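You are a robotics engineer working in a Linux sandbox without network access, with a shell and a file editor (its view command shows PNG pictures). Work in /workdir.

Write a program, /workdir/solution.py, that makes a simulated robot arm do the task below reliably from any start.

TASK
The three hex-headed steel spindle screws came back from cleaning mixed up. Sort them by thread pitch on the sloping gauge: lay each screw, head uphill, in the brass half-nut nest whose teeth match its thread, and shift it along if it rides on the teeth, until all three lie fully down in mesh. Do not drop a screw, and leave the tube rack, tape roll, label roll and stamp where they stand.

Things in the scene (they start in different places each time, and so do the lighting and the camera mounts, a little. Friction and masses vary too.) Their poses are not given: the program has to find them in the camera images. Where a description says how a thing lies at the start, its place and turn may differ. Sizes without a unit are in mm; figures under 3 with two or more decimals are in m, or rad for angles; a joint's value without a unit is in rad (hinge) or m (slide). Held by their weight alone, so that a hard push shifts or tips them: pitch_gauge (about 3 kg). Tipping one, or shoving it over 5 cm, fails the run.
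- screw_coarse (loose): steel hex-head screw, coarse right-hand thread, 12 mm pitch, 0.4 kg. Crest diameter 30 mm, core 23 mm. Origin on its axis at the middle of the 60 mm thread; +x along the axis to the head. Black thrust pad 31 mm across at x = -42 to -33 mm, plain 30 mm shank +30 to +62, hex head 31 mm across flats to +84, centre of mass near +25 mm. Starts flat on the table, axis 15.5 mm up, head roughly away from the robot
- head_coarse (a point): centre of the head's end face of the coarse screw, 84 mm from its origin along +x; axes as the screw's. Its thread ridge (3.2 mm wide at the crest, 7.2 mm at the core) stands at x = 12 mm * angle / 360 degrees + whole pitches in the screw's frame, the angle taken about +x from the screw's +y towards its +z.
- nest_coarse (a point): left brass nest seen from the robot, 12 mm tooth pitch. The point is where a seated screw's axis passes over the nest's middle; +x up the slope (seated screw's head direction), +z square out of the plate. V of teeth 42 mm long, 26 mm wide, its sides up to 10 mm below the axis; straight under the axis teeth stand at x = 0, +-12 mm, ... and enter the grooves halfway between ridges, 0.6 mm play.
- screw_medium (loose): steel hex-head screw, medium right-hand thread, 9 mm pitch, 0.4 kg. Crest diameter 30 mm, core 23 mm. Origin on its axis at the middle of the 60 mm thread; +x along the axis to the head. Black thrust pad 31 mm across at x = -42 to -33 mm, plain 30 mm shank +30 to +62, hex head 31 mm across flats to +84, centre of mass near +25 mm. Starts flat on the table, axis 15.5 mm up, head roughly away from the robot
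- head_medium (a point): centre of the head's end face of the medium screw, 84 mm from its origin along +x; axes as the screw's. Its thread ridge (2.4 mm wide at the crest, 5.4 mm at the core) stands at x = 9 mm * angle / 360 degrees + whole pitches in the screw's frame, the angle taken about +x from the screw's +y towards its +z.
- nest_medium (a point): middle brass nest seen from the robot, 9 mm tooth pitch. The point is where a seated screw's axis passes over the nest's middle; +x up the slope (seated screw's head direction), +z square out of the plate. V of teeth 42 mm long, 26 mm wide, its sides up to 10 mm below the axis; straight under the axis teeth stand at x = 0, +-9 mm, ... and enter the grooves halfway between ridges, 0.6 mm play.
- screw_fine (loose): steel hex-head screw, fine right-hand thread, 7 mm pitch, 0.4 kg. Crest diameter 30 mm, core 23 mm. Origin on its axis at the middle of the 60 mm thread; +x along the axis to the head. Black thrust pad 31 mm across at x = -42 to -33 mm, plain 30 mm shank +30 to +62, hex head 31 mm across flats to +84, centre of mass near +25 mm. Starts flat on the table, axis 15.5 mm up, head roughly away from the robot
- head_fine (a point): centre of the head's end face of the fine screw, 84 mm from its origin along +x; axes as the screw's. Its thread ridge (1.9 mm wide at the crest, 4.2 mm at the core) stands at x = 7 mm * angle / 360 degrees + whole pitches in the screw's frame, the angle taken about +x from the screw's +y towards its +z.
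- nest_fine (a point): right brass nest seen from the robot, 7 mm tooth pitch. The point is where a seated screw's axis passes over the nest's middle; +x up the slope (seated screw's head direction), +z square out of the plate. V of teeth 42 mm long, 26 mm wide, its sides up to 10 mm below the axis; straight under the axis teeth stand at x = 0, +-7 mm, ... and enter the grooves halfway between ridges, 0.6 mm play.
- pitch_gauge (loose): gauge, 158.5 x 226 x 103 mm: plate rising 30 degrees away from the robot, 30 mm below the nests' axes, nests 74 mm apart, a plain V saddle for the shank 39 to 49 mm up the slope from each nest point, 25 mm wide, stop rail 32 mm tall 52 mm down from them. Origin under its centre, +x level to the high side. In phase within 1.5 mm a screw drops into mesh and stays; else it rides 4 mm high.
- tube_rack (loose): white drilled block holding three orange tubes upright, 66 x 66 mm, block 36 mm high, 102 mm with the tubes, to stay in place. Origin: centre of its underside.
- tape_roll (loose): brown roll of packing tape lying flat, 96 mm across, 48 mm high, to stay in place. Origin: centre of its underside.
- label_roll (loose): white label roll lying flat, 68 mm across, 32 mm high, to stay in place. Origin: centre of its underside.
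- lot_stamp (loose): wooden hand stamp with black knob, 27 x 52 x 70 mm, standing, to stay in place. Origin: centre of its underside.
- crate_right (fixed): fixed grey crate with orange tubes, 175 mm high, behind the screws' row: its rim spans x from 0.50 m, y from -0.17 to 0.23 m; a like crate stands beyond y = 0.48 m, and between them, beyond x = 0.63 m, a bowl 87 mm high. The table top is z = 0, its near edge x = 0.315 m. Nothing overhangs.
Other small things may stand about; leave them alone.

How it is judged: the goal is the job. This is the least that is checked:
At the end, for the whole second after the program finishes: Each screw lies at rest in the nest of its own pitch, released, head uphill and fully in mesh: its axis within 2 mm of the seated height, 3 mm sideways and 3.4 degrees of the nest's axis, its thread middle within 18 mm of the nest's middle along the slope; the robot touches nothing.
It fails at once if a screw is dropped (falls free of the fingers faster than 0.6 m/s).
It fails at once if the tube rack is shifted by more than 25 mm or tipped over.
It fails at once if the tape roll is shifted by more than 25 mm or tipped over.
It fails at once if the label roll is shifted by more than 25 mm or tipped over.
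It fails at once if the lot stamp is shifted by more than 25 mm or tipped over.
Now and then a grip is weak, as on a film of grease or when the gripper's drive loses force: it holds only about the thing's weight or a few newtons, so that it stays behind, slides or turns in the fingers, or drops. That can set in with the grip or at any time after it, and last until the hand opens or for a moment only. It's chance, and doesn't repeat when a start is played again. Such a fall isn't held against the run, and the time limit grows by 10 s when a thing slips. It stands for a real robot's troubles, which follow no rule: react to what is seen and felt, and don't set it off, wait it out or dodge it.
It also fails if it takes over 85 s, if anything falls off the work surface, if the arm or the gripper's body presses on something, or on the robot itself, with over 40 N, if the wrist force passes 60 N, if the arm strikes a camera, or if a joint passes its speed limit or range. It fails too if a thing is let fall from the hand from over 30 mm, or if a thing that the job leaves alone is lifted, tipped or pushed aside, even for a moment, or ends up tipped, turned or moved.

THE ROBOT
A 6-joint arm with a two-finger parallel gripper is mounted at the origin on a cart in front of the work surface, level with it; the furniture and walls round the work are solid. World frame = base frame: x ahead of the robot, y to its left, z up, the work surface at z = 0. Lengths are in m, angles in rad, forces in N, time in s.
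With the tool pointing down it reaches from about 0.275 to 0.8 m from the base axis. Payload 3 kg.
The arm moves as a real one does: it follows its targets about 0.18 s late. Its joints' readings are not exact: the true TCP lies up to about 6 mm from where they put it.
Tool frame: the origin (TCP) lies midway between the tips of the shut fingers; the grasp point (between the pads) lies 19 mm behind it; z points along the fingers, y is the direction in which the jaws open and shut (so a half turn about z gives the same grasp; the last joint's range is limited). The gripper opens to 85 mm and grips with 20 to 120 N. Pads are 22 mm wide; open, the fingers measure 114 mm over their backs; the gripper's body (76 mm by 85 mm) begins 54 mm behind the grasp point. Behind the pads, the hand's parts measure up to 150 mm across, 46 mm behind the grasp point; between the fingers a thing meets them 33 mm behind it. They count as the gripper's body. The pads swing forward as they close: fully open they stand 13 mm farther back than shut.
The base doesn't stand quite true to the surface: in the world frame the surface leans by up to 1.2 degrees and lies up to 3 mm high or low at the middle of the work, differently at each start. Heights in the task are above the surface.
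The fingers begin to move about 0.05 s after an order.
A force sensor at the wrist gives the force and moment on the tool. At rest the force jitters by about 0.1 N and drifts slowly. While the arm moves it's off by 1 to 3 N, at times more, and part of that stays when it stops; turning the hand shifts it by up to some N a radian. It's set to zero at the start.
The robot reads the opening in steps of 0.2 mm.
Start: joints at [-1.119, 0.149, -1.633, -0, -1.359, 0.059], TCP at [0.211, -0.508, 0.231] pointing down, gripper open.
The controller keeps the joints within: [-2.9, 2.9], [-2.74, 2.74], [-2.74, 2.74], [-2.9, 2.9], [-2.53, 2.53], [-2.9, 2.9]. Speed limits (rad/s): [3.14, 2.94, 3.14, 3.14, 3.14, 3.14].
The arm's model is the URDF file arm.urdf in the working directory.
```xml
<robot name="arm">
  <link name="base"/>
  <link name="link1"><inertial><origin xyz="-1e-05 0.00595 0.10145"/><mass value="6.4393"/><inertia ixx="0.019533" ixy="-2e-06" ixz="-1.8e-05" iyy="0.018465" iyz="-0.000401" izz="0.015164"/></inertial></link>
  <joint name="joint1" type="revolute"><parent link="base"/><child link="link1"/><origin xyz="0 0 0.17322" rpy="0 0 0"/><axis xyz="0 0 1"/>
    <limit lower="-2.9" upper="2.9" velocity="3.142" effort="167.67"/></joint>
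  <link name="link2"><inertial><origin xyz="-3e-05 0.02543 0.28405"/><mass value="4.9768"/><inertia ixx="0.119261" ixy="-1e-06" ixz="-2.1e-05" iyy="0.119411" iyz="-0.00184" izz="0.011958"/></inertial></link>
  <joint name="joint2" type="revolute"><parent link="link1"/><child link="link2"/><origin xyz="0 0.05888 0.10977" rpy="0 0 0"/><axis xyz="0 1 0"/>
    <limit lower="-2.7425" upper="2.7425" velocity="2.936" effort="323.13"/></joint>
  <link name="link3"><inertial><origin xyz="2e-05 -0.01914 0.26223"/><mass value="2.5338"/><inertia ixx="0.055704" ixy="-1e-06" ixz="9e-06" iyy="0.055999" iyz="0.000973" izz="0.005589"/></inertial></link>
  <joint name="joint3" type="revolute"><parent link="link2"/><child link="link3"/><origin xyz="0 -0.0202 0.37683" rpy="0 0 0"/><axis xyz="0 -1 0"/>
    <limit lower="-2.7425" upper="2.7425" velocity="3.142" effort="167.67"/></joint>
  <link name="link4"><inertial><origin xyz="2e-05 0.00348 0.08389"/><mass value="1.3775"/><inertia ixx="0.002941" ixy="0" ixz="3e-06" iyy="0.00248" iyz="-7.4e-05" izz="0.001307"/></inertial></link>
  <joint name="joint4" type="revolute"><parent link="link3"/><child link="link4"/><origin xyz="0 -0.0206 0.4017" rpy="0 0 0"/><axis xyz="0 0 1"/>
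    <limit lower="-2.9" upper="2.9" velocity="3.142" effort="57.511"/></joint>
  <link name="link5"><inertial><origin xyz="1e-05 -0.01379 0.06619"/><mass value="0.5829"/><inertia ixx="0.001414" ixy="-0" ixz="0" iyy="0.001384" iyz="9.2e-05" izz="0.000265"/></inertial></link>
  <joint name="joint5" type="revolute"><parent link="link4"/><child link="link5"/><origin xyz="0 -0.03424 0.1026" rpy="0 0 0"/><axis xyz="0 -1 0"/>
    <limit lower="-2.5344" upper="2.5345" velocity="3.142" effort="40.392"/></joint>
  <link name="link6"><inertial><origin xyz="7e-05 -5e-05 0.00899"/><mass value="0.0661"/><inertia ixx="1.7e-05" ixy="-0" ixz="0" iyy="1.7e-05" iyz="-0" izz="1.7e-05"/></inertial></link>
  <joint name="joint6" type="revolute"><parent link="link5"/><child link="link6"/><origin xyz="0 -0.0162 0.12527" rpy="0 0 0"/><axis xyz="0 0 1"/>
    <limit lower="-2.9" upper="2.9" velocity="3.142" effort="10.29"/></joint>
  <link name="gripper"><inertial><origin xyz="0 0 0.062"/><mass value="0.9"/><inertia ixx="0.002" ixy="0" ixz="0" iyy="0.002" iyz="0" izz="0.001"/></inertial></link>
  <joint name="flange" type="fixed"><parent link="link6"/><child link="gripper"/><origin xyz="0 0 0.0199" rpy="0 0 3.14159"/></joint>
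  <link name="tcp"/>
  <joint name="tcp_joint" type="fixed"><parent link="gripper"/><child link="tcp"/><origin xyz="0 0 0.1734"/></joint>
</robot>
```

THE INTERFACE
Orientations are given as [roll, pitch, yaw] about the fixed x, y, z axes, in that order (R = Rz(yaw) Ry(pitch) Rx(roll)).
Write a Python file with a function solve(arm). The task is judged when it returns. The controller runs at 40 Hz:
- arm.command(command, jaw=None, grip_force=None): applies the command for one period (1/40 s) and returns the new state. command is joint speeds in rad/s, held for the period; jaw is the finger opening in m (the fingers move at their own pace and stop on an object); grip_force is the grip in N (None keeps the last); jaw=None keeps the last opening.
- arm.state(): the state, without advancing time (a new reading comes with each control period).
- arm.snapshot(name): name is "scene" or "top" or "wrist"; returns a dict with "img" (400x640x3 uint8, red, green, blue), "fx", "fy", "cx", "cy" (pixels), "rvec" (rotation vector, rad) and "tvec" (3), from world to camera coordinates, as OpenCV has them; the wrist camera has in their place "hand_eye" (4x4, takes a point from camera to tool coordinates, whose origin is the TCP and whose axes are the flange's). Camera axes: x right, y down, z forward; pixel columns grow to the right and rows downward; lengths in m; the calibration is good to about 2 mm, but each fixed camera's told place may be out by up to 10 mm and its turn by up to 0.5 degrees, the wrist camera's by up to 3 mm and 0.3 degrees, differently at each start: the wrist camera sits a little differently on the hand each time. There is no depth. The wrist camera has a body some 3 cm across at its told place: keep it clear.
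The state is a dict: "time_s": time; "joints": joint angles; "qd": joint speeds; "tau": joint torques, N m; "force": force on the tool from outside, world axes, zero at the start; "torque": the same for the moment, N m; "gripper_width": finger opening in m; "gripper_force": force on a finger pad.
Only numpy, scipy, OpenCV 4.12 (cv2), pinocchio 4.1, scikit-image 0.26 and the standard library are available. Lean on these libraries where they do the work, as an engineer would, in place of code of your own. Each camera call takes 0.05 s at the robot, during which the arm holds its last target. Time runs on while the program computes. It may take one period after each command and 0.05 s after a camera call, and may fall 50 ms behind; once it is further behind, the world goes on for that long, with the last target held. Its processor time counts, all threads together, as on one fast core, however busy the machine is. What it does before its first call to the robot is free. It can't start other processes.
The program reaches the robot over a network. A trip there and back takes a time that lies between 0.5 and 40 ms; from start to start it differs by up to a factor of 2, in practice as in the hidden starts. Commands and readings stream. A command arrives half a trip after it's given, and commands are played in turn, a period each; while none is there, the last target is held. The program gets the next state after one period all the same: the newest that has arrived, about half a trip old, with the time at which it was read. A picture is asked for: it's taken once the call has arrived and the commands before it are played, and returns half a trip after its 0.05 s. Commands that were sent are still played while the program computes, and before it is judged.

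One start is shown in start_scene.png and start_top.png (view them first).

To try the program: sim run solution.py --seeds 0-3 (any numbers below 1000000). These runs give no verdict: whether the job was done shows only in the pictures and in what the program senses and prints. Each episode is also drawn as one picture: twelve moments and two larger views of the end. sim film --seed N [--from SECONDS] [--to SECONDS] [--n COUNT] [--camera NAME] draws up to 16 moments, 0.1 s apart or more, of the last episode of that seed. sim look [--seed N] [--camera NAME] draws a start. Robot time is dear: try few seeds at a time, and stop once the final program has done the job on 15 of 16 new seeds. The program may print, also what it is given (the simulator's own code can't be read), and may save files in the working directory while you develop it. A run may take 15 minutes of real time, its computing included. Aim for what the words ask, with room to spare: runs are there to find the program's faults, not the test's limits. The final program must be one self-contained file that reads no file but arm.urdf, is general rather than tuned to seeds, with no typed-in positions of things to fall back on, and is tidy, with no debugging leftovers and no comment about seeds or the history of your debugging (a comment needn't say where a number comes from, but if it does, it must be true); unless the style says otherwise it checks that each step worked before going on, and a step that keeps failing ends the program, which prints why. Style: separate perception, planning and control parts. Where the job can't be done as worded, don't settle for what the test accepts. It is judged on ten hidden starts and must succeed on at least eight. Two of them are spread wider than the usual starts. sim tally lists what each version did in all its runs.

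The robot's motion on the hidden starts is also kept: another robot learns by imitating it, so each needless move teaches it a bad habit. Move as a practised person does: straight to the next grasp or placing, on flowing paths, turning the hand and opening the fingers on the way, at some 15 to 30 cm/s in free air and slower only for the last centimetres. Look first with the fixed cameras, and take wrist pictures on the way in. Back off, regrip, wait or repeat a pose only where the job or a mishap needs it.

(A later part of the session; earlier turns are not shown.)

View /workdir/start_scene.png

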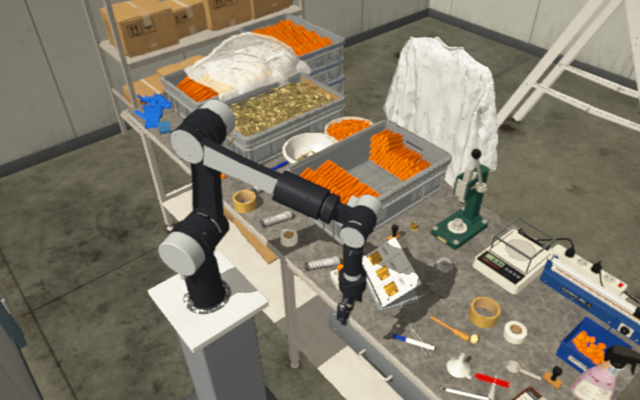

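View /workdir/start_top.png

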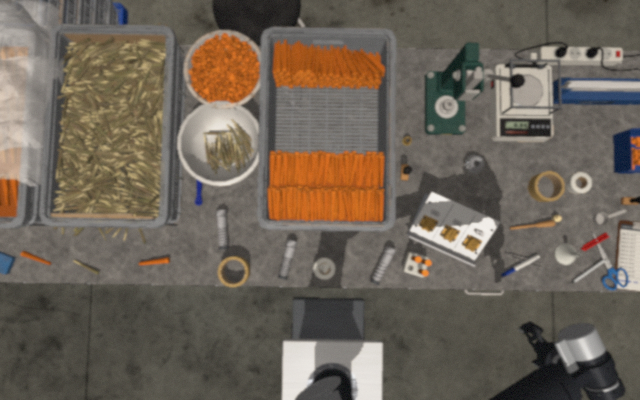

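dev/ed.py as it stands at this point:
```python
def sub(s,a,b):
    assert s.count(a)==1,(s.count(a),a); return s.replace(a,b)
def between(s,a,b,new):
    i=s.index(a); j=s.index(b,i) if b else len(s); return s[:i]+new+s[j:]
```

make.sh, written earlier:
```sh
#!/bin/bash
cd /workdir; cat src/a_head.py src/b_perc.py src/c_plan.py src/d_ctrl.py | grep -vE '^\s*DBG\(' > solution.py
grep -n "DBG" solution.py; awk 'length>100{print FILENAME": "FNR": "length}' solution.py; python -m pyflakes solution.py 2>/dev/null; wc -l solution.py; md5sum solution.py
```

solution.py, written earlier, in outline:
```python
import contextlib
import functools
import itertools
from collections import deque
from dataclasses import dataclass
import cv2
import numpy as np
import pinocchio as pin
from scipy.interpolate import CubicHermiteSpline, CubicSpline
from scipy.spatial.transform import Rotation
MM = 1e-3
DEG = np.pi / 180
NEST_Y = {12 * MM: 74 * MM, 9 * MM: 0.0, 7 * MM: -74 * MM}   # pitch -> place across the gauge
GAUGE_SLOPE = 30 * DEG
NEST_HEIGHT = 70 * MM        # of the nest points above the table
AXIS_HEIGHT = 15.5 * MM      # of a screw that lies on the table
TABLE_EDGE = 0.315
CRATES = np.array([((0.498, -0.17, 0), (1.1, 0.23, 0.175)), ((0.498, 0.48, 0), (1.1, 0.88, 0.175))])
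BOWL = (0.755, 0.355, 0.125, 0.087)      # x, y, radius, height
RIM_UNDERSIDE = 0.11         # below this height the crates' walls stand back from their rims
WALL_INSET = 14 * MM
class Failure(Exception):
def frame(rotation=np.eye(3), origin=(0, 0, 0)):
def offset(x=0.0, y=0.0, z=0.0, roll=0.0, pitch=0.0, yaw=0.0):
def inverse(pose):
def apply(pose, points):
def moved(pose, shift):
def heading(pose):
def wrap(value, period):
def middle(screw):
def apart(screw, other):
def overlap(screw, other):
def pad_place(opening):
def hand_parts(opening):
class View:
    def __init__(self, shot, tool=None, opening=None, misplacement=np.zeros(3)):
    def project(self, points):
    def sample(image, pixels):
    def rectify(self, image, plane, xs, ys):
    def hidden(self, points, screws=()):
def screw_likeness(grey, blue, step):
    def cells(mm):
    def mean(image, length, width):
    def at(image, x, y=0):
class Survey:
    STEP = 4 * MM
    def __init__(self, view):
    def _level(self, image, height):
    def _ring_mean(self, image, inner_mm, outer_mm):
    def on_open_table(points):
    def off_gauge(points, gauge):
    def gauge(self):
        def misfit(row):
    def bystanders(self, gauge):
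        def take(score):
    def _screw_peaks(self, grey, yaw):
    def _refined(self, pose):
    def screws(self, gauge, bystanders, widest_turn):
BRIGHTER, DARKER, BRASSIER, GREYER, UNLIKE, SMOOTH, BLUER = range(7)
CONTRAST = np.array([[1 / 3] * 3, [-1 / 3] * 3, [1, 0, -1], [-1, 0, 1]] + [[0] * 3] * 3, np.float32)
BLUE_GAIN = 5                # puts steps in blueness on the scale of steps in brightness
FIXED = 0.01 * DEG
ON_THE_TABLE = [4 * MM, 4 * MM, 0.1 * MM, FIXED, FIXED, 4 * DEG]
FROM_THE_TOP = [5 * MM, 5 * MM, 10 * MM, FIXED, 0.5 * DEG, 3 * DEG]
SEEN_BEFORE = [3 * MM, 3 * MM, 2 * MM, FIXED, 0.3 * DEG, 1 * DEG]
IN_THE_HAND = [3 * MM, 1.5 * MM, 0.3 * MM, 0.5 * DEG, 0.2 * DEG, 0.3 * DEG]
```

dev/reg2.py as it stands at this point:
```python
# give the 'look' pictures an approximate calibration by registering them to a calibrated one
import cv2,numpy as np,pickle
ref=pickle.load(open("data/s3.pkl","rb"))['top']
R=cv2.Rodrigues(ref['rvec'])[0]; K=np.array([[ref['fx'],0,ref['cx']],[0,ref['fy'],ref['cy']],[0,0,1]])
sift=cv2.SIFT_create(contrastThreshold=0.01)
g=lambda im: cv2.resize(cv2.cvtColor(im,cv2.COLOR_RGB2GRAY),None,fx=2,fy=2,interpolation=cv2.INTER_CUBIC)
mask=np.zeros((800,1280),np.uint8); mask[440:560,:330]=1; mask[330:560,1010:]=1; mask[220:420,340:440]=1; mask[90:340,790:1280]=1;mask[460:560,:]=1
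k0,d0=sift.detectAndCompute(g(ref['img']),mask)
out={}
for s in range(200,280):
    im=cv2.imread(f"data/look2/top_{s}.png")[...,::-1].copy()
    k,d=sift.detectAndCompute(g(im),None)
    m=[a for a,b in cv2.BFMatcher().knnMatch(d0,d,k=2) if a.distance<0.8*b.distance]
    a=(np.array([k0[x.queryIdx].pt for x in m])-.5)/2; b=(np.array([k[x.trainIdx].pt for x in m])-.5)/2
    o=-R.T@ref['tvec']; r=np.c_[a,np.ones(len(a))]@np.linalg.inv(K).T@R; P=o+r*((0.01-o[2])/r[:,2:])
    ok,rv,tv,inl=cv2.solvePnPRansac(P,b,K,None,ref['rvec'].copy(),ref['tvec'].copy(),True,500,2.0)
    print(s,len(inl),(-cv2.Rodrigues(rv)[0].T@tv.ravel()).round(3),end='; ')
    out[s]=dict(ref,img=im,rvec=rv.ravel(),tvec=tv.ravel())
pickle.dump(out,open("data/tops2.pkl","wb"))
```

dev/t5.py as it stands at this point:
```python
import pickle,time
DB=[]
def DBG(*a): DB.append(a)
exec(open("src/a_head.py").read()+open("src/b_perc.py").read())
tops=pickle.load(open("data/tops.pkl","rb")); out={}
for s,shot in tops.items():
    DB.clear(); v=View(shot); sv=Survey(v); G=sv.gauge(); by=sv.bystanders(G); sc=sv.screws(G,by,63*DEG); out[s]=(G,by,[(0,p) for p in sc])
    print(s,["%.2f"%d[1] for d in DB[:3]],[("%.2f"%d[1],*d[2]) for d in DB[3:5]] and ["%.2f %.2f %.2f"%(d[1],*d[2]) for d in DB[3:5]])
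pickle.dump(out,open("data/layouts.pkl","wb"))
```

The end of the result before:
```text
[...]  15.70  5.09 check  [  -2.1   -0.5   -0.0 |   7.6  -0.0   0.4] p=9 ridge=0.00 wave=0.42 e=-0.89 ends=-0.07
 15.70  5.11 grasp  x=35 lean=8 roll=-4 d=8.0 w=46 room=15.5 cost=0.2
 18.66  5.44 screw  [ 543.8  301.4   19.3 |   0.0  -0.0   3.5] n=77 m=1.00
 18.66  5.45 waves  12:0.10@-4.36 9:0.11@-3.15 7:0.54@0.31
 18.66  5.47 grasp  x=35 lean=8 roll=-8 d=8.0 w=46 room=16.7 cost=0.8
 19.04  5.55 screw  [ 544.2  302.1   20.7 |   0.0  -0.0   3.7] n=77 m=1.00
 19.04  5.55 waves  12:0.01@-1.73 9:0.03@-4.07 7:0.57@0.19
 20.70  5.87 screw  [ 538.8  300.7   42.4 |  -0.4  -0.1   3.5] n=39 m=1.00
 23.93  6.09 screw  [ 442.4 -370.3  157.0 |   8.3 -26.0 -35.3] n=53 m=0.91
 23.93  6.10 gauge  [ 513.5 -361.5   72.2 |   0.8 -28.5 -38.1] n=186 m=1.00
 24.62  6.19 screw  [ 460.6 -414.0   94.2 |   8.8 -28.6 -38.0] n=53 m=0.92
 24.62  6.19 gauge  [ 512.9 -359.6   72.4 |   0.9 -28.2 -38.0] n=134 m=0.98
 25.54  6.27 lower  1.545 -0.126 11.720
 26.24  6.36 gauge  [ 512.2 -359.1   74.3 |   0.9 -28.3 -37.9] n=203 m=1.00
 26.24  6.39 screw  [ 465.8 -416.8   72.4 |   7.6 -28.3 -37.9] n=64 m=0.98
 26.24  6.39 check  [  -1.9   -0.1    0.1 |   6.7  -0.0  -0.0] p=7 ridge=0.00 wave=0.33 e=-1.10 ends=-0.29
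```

```bash
cd /workdir && dev/make.sh; diff <(cat src_v2/{a_head,b_perc,c_plan,d_ctrl}.py | grep -vE '^\s*DBG\(') solution.py; grep -nE "seed|debug|TODO" solution.py
```

```text
1579 solution.py
dbf2368e0108f4ef58dd9107bae0e6db  solution.py
131,132c131,135
<         logs = cv2.LUT(picture, np.log(np.arange(256, dtype=np.float32) + 8))
<         blueness = cv2.transform(logs, np.array([[-0.8, -0.2, 1]]))
---
>         # Highlights burn out to white; they get back a tint a little bluer than the usual one.
>         levels, green = np.arange(256, dtype=np.float32), picture[..., 1]
>         blueness = cv2.transform(cv2.LUT(picture, np.log(levels + 8)), np.array([[-0.8, -0.2, 1]]))
>         usual = np.median(blueness[::8, ::8][green[::8, ::8] >= np.median(green[::8, ::8])])
>         blueness += cv2.LUT(green, np.clip((levels - 205) / 50, 0, 1)) * (usual + 0.03)
222,225c225,227
<     @staticmethod
<     def on_open_table(points):
<         """Whether points lie in the working strip, clear of the fixed things and their rims."""
<         x, y = points[..., 0], points[..., 1]
---
>     def on_open_table(self, points):
>         """Whether points lie in the working strip and are not hidden by the fixed things."""
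>         x, y, eye = points[..., 0], points[..., 1], self.view.pose[:3, 3]
228,229c230,232
<         for (near, right, _), (_, left, _) in CRATES:
<             free &= ~((x > near - 10 * MM) & (y > right - 25 * MM) & (y < left))
---
>         for low, high in CRATES:
>             at_rim = points[..., :2] + (eye[:2] - points[..., :2]) * high[2] / eye[2]
>             free &= np.any((at_rim < low[:2]) | (at_rim > high[:2]), axis=-1)
307,309c310,313
<             spot = middle(pose)
<             if (self.on_open_table(spot) and self.off_gauge(spot, gauge)
<                     and np.all(np.hypot(*(bystanders[:, :2] - spot[:2]).T) > bystanders[:, 2])
---
>             axis = apply(pose, np.outer((-25, 21, 65), (MM, 0, 0)))
>             beside = np.linalg.norm(bystanders[:, :2] - axis[:, None, :2], axis=-1)
>             if (self.on_open_table(pose[:3, 3]) and np.all(self.off_gauge(axis, gauge))
>                     and np.all(beside > bystanders[:, 2])
320c324,325
< # SMOOTH, but has no edges just inside. BLUER differs in blueness alone.
---
> # SMOOTH, but has no edges just inside. BLUER differs in blueness; other differences count
> # for little, since shadows make them too.
323c328
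< BLUE_GAIN = 5                # puts steps in blueness on the scale of steps in brightness
---
> BLUE_GAIN = 8                # puts steps in blueness on the scale of steps in brightness
494c499
<         strength = np.where(np.isin(kinds, (UNLIKE, SMOOTH))[:, None],
---
>         strength = np.where((kinds >= UNLIKE)[:, None],
505c510,512
<             strength += (kinds == BLUER)[:, None] * BLUE_GAIN * (blue[:, :-2] - blue[:, 2:])
---
>             tint = BLUE_GAIN * (blue[:, :-2] - blue[:, 2:])
>             strength = np.where((kinds == BLUER)[:, None],
>                                 tint + 0.07 * strength / (np.abs(strength) + 0.06), strength)
575c582
< def locate_held(view, held):
---
> def locate_held(view, held, kinds=(UNLIKE,)):
577c584
<     for kind in (UNLIKE, BLUER):
---
>     for kind in kinds:
579c586
<         if matched > 0.68:
---
>         if matched > 0.6:
1361c1368
<         if matched < (0.55 if screw.on_gauge else 0.7):
---
>         if matched < (0.55 if screw.on_gauge else 0.63):
1385,1388c1392,1394
<     def check_hold(self, screw, view):
<         """Update how the screw sits in the fingers."""
<         held = locate_held(view, screw.held)
<         if held is None:
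---
>     def check_hold(self, screw):
>         """Check that the lifted screw still lies as it was gripped."""
>         if locate_held(self.robot.picture(), screw.held, (BLUER, UNLIKE)) is None:
1390d1395
<         screw.held = held
1395,1396c1400,1404
<         self.check_hold(screw, view)
<         screws = space.on_gauge(but=screw) + [view.tool @ screw.held]
---
>         held = locate_held(view, screw.held)
>         if held is None:
>             raise Failure("the screw has turned in the fingers")
>         screw.held = held
>         screws = space.on_gauge(but=screw) + [view.tool @ held]
1420c1428
<             self.check_hold(screw, robot.picture())
---
>             self.check_hold(screw)
```

```bash
cd /workdir && for s in 104-105 106-107 108-109 110-111; do sim run solution.py --seeds $s | tee data/final_$s.txt; grep -qE "Stopped|Traceback|fail" data/final_$s.txt && break; done; sim tally | tail -1
```

```text
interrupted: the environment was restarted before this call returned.
```

Call bash:
```json
{"restart": true}
```

```bash
cd /workdir; md5sum solution.py; grep -c DBG solution.py; python -c "import ast;ast.parse(open('solution.py').read());print('parses')"; ls -la --time-style=full-iso data/final_*; tail -n 30 data/final_10[4-9]* data/final_11* 2>/dev/null; timeout 30 sim tally | tail -6; ls -t pics | head -8
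```

```text
dbf2368e0108f4ef58dd9107bae0e6db  solution.py
0
parses
-rw-r--r-- 1 agent agent 1089 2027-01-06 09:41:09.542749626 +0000 data/final_102-103.txt
-rw-r--r-- 1 agent agent    0 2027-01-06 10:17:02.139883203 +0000 data/final_104-105.txt
==> data/final_104-105.txt <==
version 18, dev/build.py: 1 runs, on seeds 14; peak wrist force 25 N, highest fall 0 mm, largest shift of a thing to be left alone 0 mm
version 19, dev/build.py: 4 runs, on seeds 0,10,21,31; peak wrist force 12 N, highest fall 0 mm, largest shift of a thing to be left alone 0 mm
version 20, solution.py: 4 runs, on seeds 100-103; peak wrist force 32 N, highest fall 0 mm, largest shift of a thing to be left alone 0 mm
version 21, dev/build.py: 2 runs, on seeds 102-103; peak wrist force 10 N, highest fall 0 mm, largest shift of a thing to be left alone 0 mm
version 22, dev/build.py: 2 runs, on seeds 103,235; peak wrist force 15 N, highest fall 0 mm, largest shift of a thing to be left alone 0 mm
version 23, solution.py as it stands: 2 runs, on seeds 104-105; peak wrist force 26 N, highest fall 0 mm, largest shift of a thing to be left alone 0 mm
film_36_103.png
film_37_235.png
look_45.png
film_35_102.png
film_34_103.png
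film_33_103.png
film_33_102.png
film_31_101.png
```

```bash
cd /workdir && (timeout 450 sim run solution.py --seeds 106-107 > data/final_106-107.txt 2>&1 &) ; for s in 104 105; do timeout 50 sim film --seed $s --from 20 --n 4 --camera wrist; done
```

```text
picture: /workdir/pics/part_1_104.png
picture: /workdir/pics/part_2_105.png
```

View /workdir/pics/part_1_104.png

View /workdir/pics/part_2_105.png

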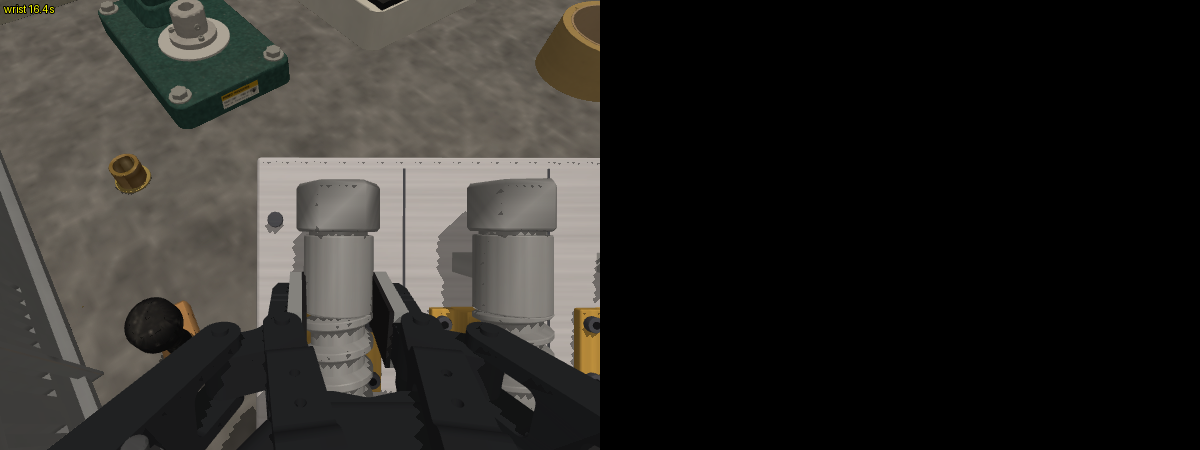

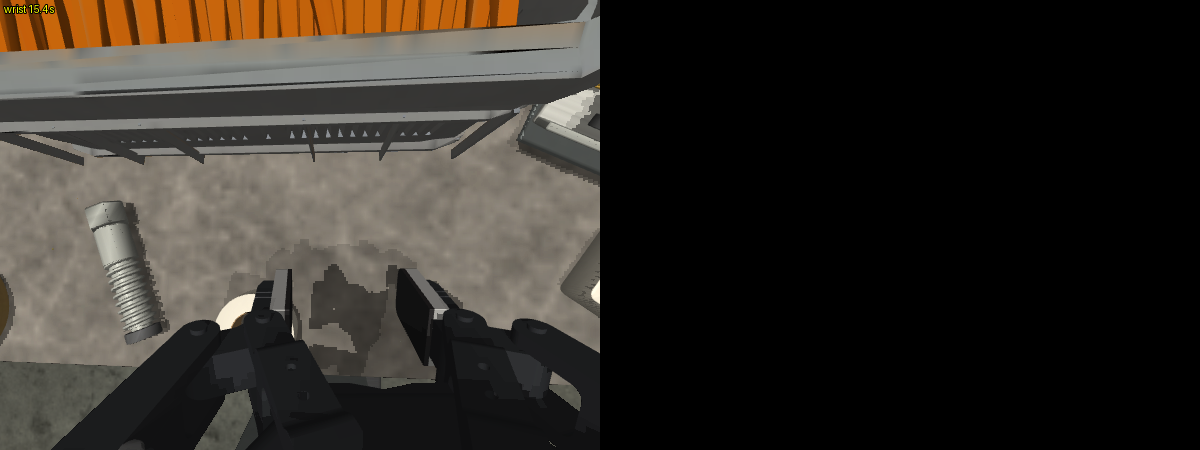

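```bash
cd /workdir && for i in $(seq 88); do grep -qE "^[0-9]+ run" data/final_106-107.txt && break; sleep 5; done; cat data/final_106-107.txt; timeout 20 sim tally | tail -1
```

```text
seed 106: ran (30.12 s, 0.27 s of it while the program computed)
  peaks (forces smoothed over 0.04 s; joint_speed as a share of its limit): {'wrist_N': 12.44, 'joint_speed': 0.47}
  printed:
    8.1 s: the screw of 9 mm pitch lies in mesh.
    17.3 s: the screw of 12 mm pitch lies in mesh.
    28.3 s: the screw of 7 mm pitch lies in mesh.
seed 107: ran (19.93 s, 0.68 s of it while the program computed)
  peaks (forces smoothed over 0.04 s; joint_speed as a share of its limit): {'wrist_N': 15.3, 'joint_speed': 0.29}
  printed:
    9.3 s: the screw of 7 mm pitch lies in mesh.
    18.2 s: the screw of 9 mm pitch lies in mesh.
    18.2 s: there is no room for the hand round a screw.
    18.4 s: there is no room for the hand round a screw.
    18.4 s: there is no room for the hand round a screw.
    18.4 s: there is no room for the hand round a screw.
    18.4 s: there is no room for the hand round a screw.
    Stopped: 5 tries with one screw failed, the last because there is no room for the hand round a screw.
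seed 106 drawn, picture: /workdir/pics/film_41_106.png
seed 107 drawn, picture: /workdir/pics/film_41_107.png
2 run
version 23, solution.py as it stands: 4 runs, on seeds 104-107; peak wrist force 26 N, highest fall 0 mm, largest shift of a thing to be left alone 0 mm
```

View /workdir/pics/film_41_107.png

View /workdir/pics/film_41_106.png

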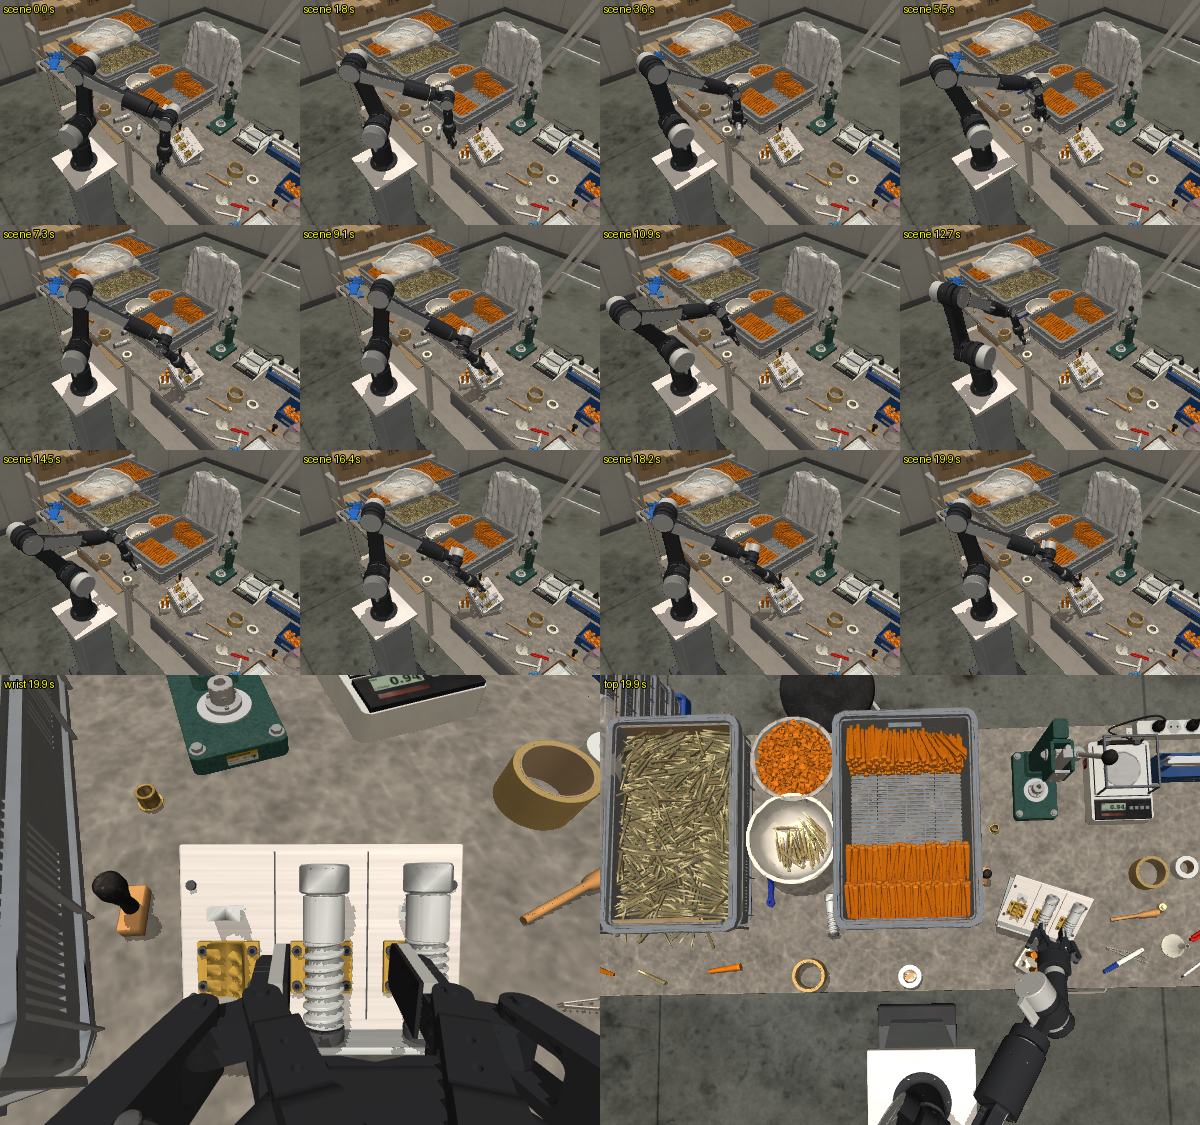

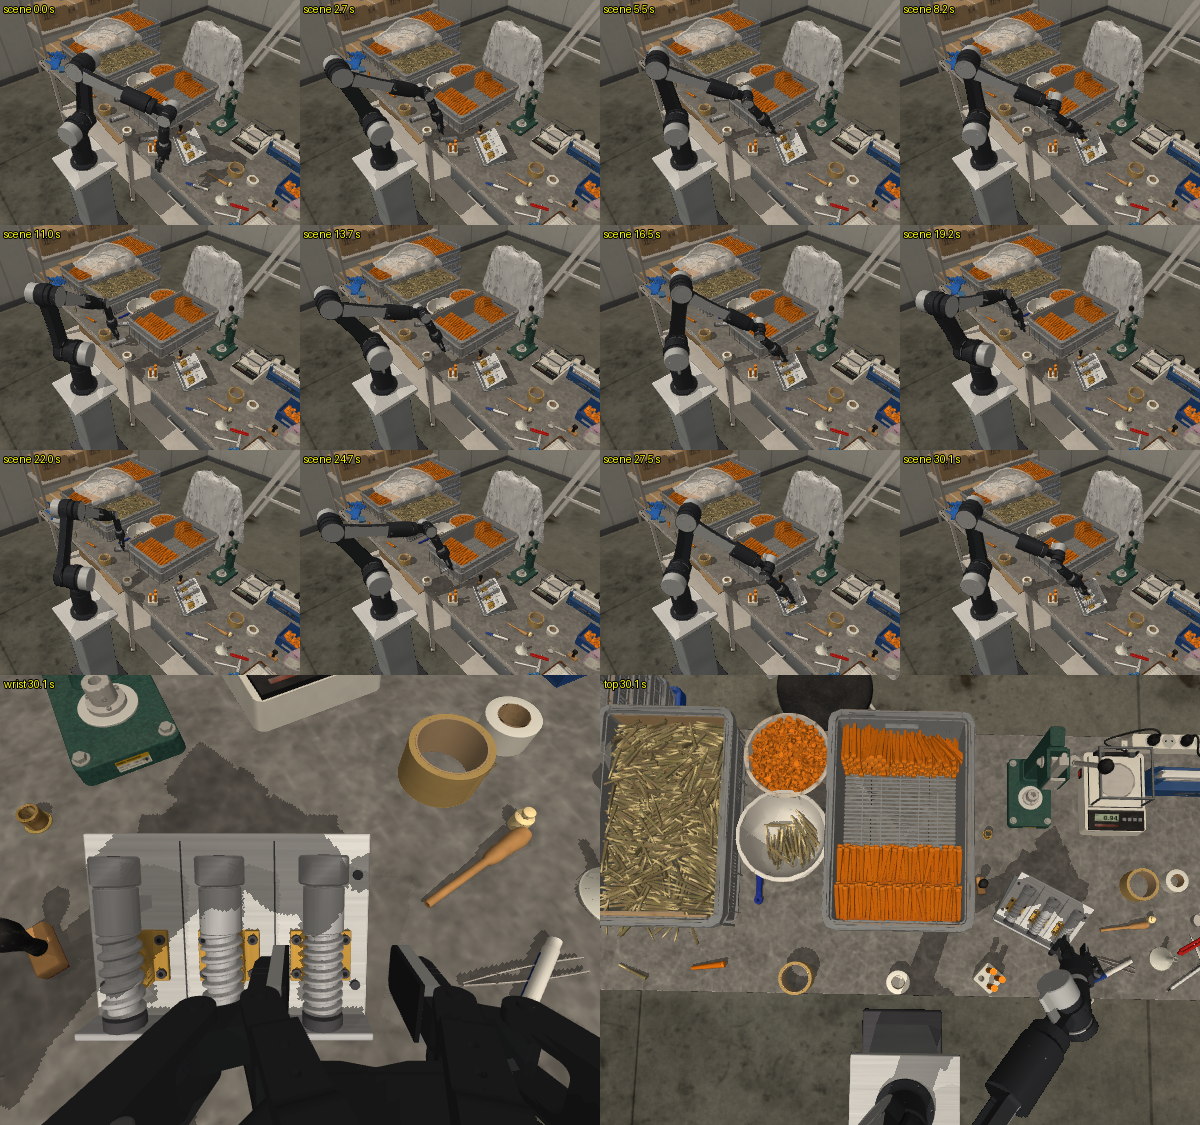

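```bash
cd /workdir && f=$(timeout 30 sim look --seed 107 --camera top | grep -o '/workdir/.*png') && cp $f data/look2/top_107.png && sed -e 's/range(200,280)/[107]/; s/tops2.pkl/tops3.pkl/' dev/reg2.py > dev/reg3.py && timeout 30 python dev/reg3.py >/dev/null && timeout 60 python - <<'EOF'
import pickle,numpy as np,itertools
from solution import *
sh=pickle.load(open('data/tops3.pkl','rb'))[107]
v=View(sh,misplacement=misplacement(View(sh),CRATE_EDGES,(10*MM,10*MM,.1*MM))); S=Survey(v); g=S.gauge(); by=S.bystanders(g)
sc=[Screw(p) for p in itertools.islice(S.screws(g,by,91*DEG),3)]
W=Workspace(Kinematics(),np.array([.0706,-.0172,-.1408]),g,by,sc)
for s in sc: print(s.pose[:2,3].round(3),round(heading(s.pose)/DEG),[W.best_grasp(s,r*MM)[0] is not None for r in (3,-8,-20)])
EOF
md5sum solution.py
```

```text
[0.393 0.168] -10 [True, True, True]
[ 0.406 -0.047] 48 [True, True, True]
[0.524 0.257] 5 [True, True, True]
dbf2368e0108f4ef58dd9107bae0e6db  solution.py
```

```bash
cd /workdir && timeout 60 python - <<'EOF'
import pickle,numpy as np,itertools
from solution import *
sh=pickle.load(open('data/tops3.pkl','rb'))[107]
v=View(sh,misplacement=misplacement(View(sh),CRATE_EDGES,(10*MM,10*MM,.1*MM))); S=Survey(v); g=S.gauge(); by=S.bystanders(g)
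al=list(S.screws(g,by,91*DEG)); print([(p[:2,3].round(3),round(heading(p)/DEG)) for p in al])
sc=[Screw(p) for p in al[:3]]
W=Workspace(Kinematics(),np.array([.0706,-.0172,-.1408]),g,by,sc); s=sc[2]; p0=s.pose
for dx,dy in ((0,0),(0,-3),(0,-6),(0,-10),(6,-6),(6,-10),(0,-14)):
    s.pose=moved(p0,np.array([dx,dy,0])*MM); r=[W.best_grasp(s,k*MM)[0] for k in (3,-8)]
    print(dx,dy,[None if x is None else (round(x.along/MM),round(x.lean/DEG),round(x.roll/DEG),round(W.clearance((W.resting(s)@x.tool)[None],x.opening,s)[0]/MM,1)) for x in r])
EOF
```

```text
[(array([0.393, 0.168]), -10), (array([ 0.406, -0.047]), 48), (array([0.524, 0.257]), 5)]
0 0 [(-14, 26, -12, np.float64(7.0)), (-14, 26, -12, np.float64(7.0))]
0 -3 [(-14, 26, -12, np.float64(5.3)), (-14, 26, -12, np.float64(5.3))]
0 -6 [None, (-14, 20, -12, np.float64(1.5))]
0 -10 [None, (-14, 16, -16, np.float64(-1.3))]
6 -6 [None, (-14, 26, -12, np.float64(1.0))]
6 -10 [None, (-14, 26, -12, np.float64(-1.7))]
0 -14 [None, (-14, 26, -12, np.float64(-2.8))]
```

```bash
cd /workdir && cp solution.py data/solution_v23.py && cat > dev/probe4.py <<'EOF'
import pickle
def solve(arm):
    pickle.dump(arm.snapshot("top"),open("data/top107.pkl","wb"))
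EOF
(timeout 90 sim run dev/probe4.py --seeds 107 >/dev/null 2>&1 &); for i in $(seq 60); do [ -s data/top107.pkl ] && break; sleep 1; done; sleep 1; timeout 40 python - <<'EOF'
import pickle,numpy as np,itertools
from solution import *
sh=pickle.load(open('data/top107.pkl','rb'))
v=View(sh,misplacement=misplacement(View(sh),CRATE_EDGES,(10*MM,10*MM,.1*MM))); S=Survey(v); g=S.gauge(); by=S.bystanders(g)
print(v.pose[:3,3]); print([(p[:2,3].round(3),round(heading(p)/DEG)) for p in S.screws(g,by,91*DEG)])
grey=np.log(np.minimum(np.minimum(S.red,S.green),S.blue))
for y in np.linspace(-91,91,27):
    for a,p in S._screw_peaks(grey,y*DEG):
        if .2<p[1,3]<.32 and .45<p[0,3]<.68: q=S._refined(p); print(round(float(a),2),p[:2,3].round(4),round(y),S.on_open_table(p[:3,3]),'->',q[:2,3].round(3),round(heading(q)/DEG))
EOF
```

```text
[0.48307143 0.04541544 1.3965603 ]
[(array([0.394, 0.166]), -11), (array([ 0.406, -0.047]), 48), (array([0.63 , 0.237]), 166), (array([0.481, 0.545]), 165)]
0.54 [0.6625 0.3153] -49 False -> [0.668 0.317] -55
0.52 [0.6723 0.3076] -42 False -> [0.672 0.312] -43
0.54 [0.6786 0.2973] -35 False -> [0.716 0.272] 141
0.61 [0.5835 0.2614] -21 True -> [0.626 0.239] 162
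0.63 [0.5869 0.2587] -14 True -> [0.63  0.237] 166
0.52 [0.6257 0.249 ] -14 False -> [0.626 0.237] -4
0.6 [0.5243 0.2611] -7 True -> [0.524 0.254] 3
0.46 [0.5526 0.2617] -7 True -> [0.593 0.241] 168
0.5 [0.5883 0.2573] -7 True -> [0.63  0.237] 169
0.48 [0.6275 0.2484] -7 False -> [0.627 0.235] -3
0.83 [0.523 0.256] 0 False -> [0.524 0.254] 4
0.85 [0.5207 0.2554] 7 False -> [0.524 0.253] 5
0.76 [0.5243 0.2511] 14 False -> [0.524 0.253] 5
```

```bash
cd /workdir && python - <<'EOF'
import sys; sys.path.insert(0,'dev')
from ed import *
s=open('src/b_perc.py').read()
s=sub(s,"""        for low, high in CRATES:
            at_rim""","""        peeping = np.array([0, 8 * MM])      # a screw this far behind a rim still shows
        for low, high in CRATES:
            at_rim""")
s=sub(s,"(at_rim < low[:2]) | (at_rim > high[:2])","(at_rim < low[:2] + peeping) | (at_rim > high[:2] - peeping)")
open('src/b_perc.py','w').write(s)
EOF
dev/make.sh; cp data/survey_src.pkl data/survey_prev.pkl
(timeout 430 sim run solution.py --seeds 107-108 > data/final_107-108.txt 2>&1 &)
timeout 200 python dev/t24.py src; timeout 20 python - <<'EOF'
import pickle,numpy as np
a,ia=pickle.load(open('data/survey_src.pkl','rb')); b,ib=pickle.load(open('data/survey_prev.pkl','rb'))
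print(len(a),'changed:',[s for s in a if len(a[s][2])<3 or max(min(np.linalg.norm(p[:3,3]-q[:3,3]) for _,q in b[s][2]) for _,p in a[s][2])>.003 or np.abs(a[s][1]-b[s][1]).max()>.005])
print('least margin',sorted((round(i[2][2]-i[2][3],2),s) for s,i in ia.items() if len(i[2])>3)[:4])
EOF
while [ $(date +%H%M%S) -lt 104800 ]; do grep -qE "^[0-9]+ run" data/final_107-108.txt && break; sleep 4; done; cat data/final_107-108.txt; timeout 15 sim tally | tail -2
```

```text
1580 solution.py
ae974877a50a1c396e41194609dc156d  solution.py
120 changed: []
least margin [(0.04, 21), (0.06, 246), (0.09, 1), (0.14, 38)]
seed 107: ran (35.99 s, 0.42 s of it while the program computed)
  peaks (forces smoothed over 0.04 s; joint_speed as a share of its limit): {'wrist_N': 13.48, 'joint_speed': 0.38}
  printed:
    9.1 s: the screw of 7 mm pitch lies in mesh.
    17.9 s: the screw of 9 mm pitch lies in mesh.
    34.2 s: the screw of 12 mm pitch lies in mesh.
seed 108: ran (30.57 s, 0.25 s of it while the program computed)
  peaks (forces smoothed over 0.04 s; joint_speed as a share of its limit): {'wrist_N': 14.98, 'joint_speed': 0.6}
  printed:
    8.2 s: the screw of 7 mm pitch lies in mesh.
    18.1 s: the screw of 9 mm pitch lies in mesh.
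    28.7 s: the screw of 12 mm pitch lies in mesh.
seed 107 drawn, picture: /workdir/pics/film_44_107.png
seed 108 drawn, picture: /workdir/pics/film_44_108.png
2 run
version 24, dev/probe4.py: 1 runs, on seeds 107; peak wrist force 0 N, highest fall 0 mm, largest shift of a thing to be left alone 0 mm
version 25, solution.py as it stands: 2 runs, on seeds 107-108; peak wrist force 15 N, highest fall 0 mm, largest shift of a thing to be left alone 0 mm
```

View /workdir/pics/film_44_107.png

View /workdir/pics/film_44_108.png

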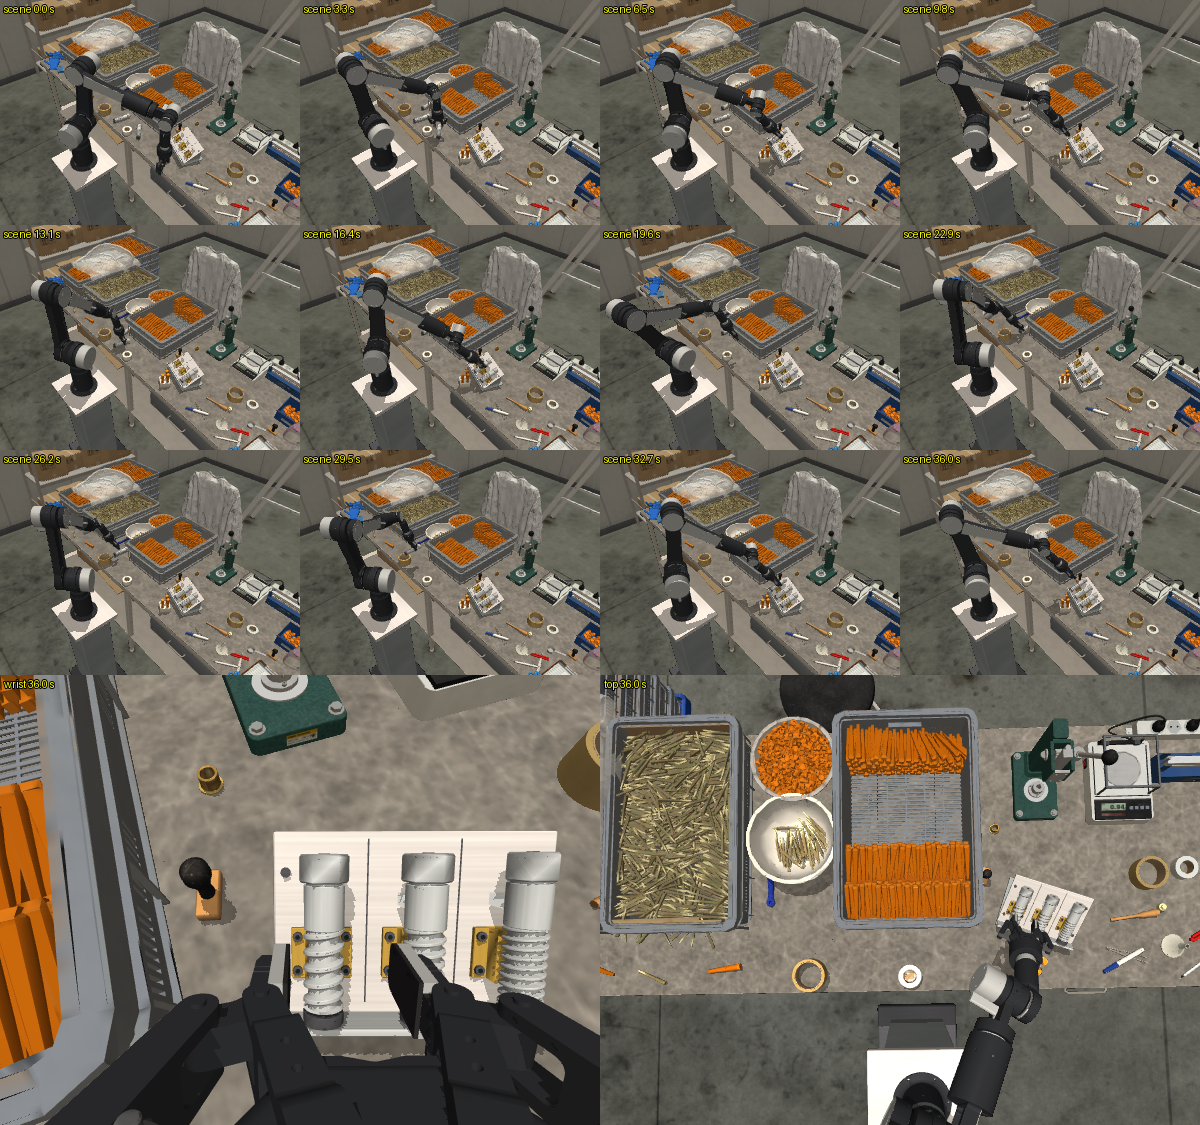

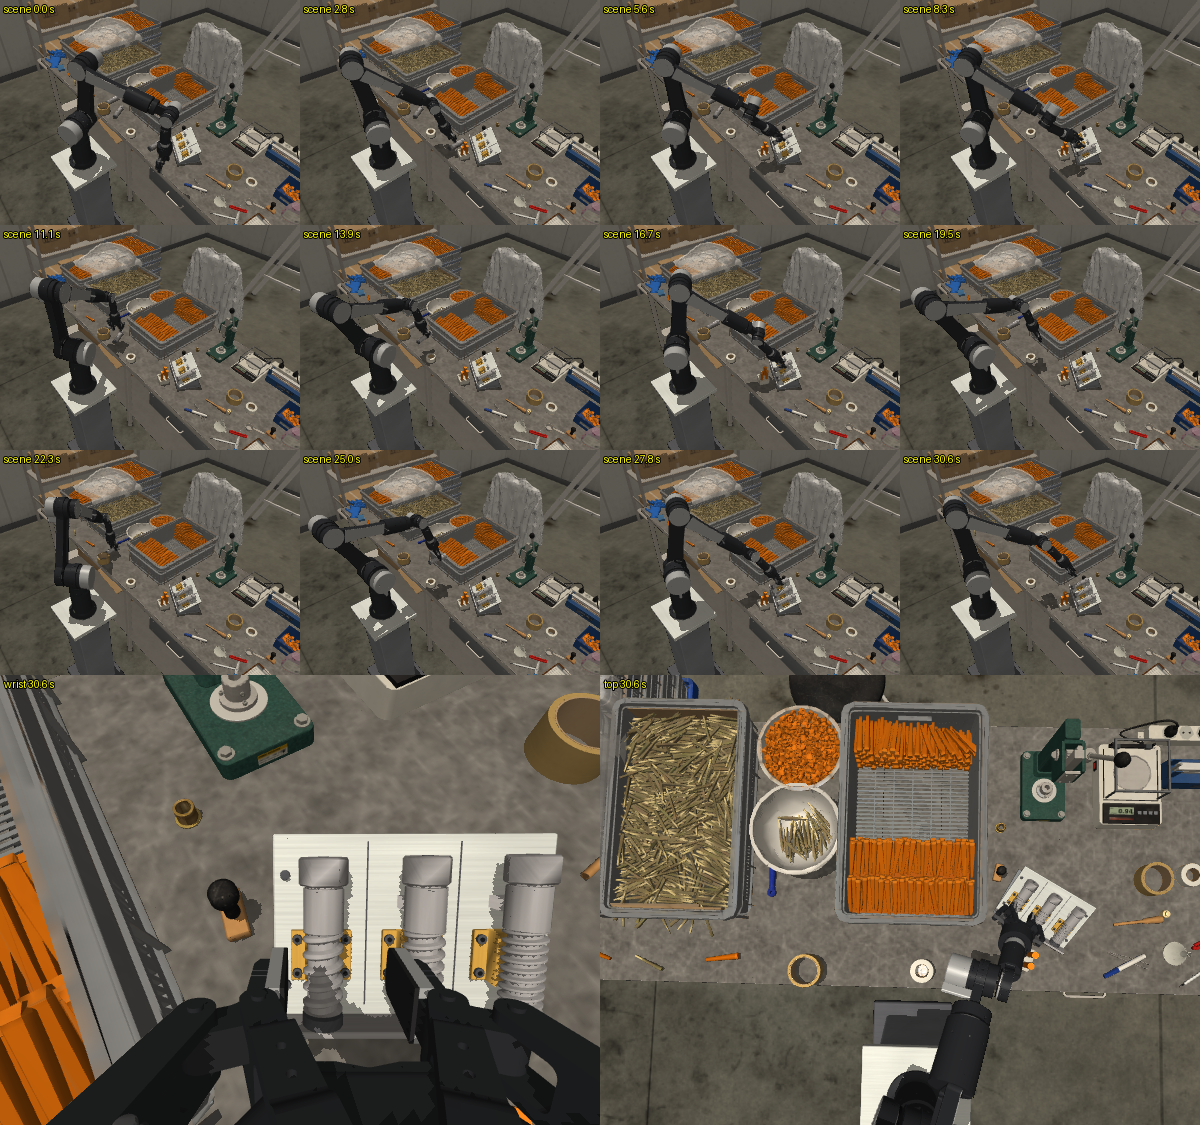

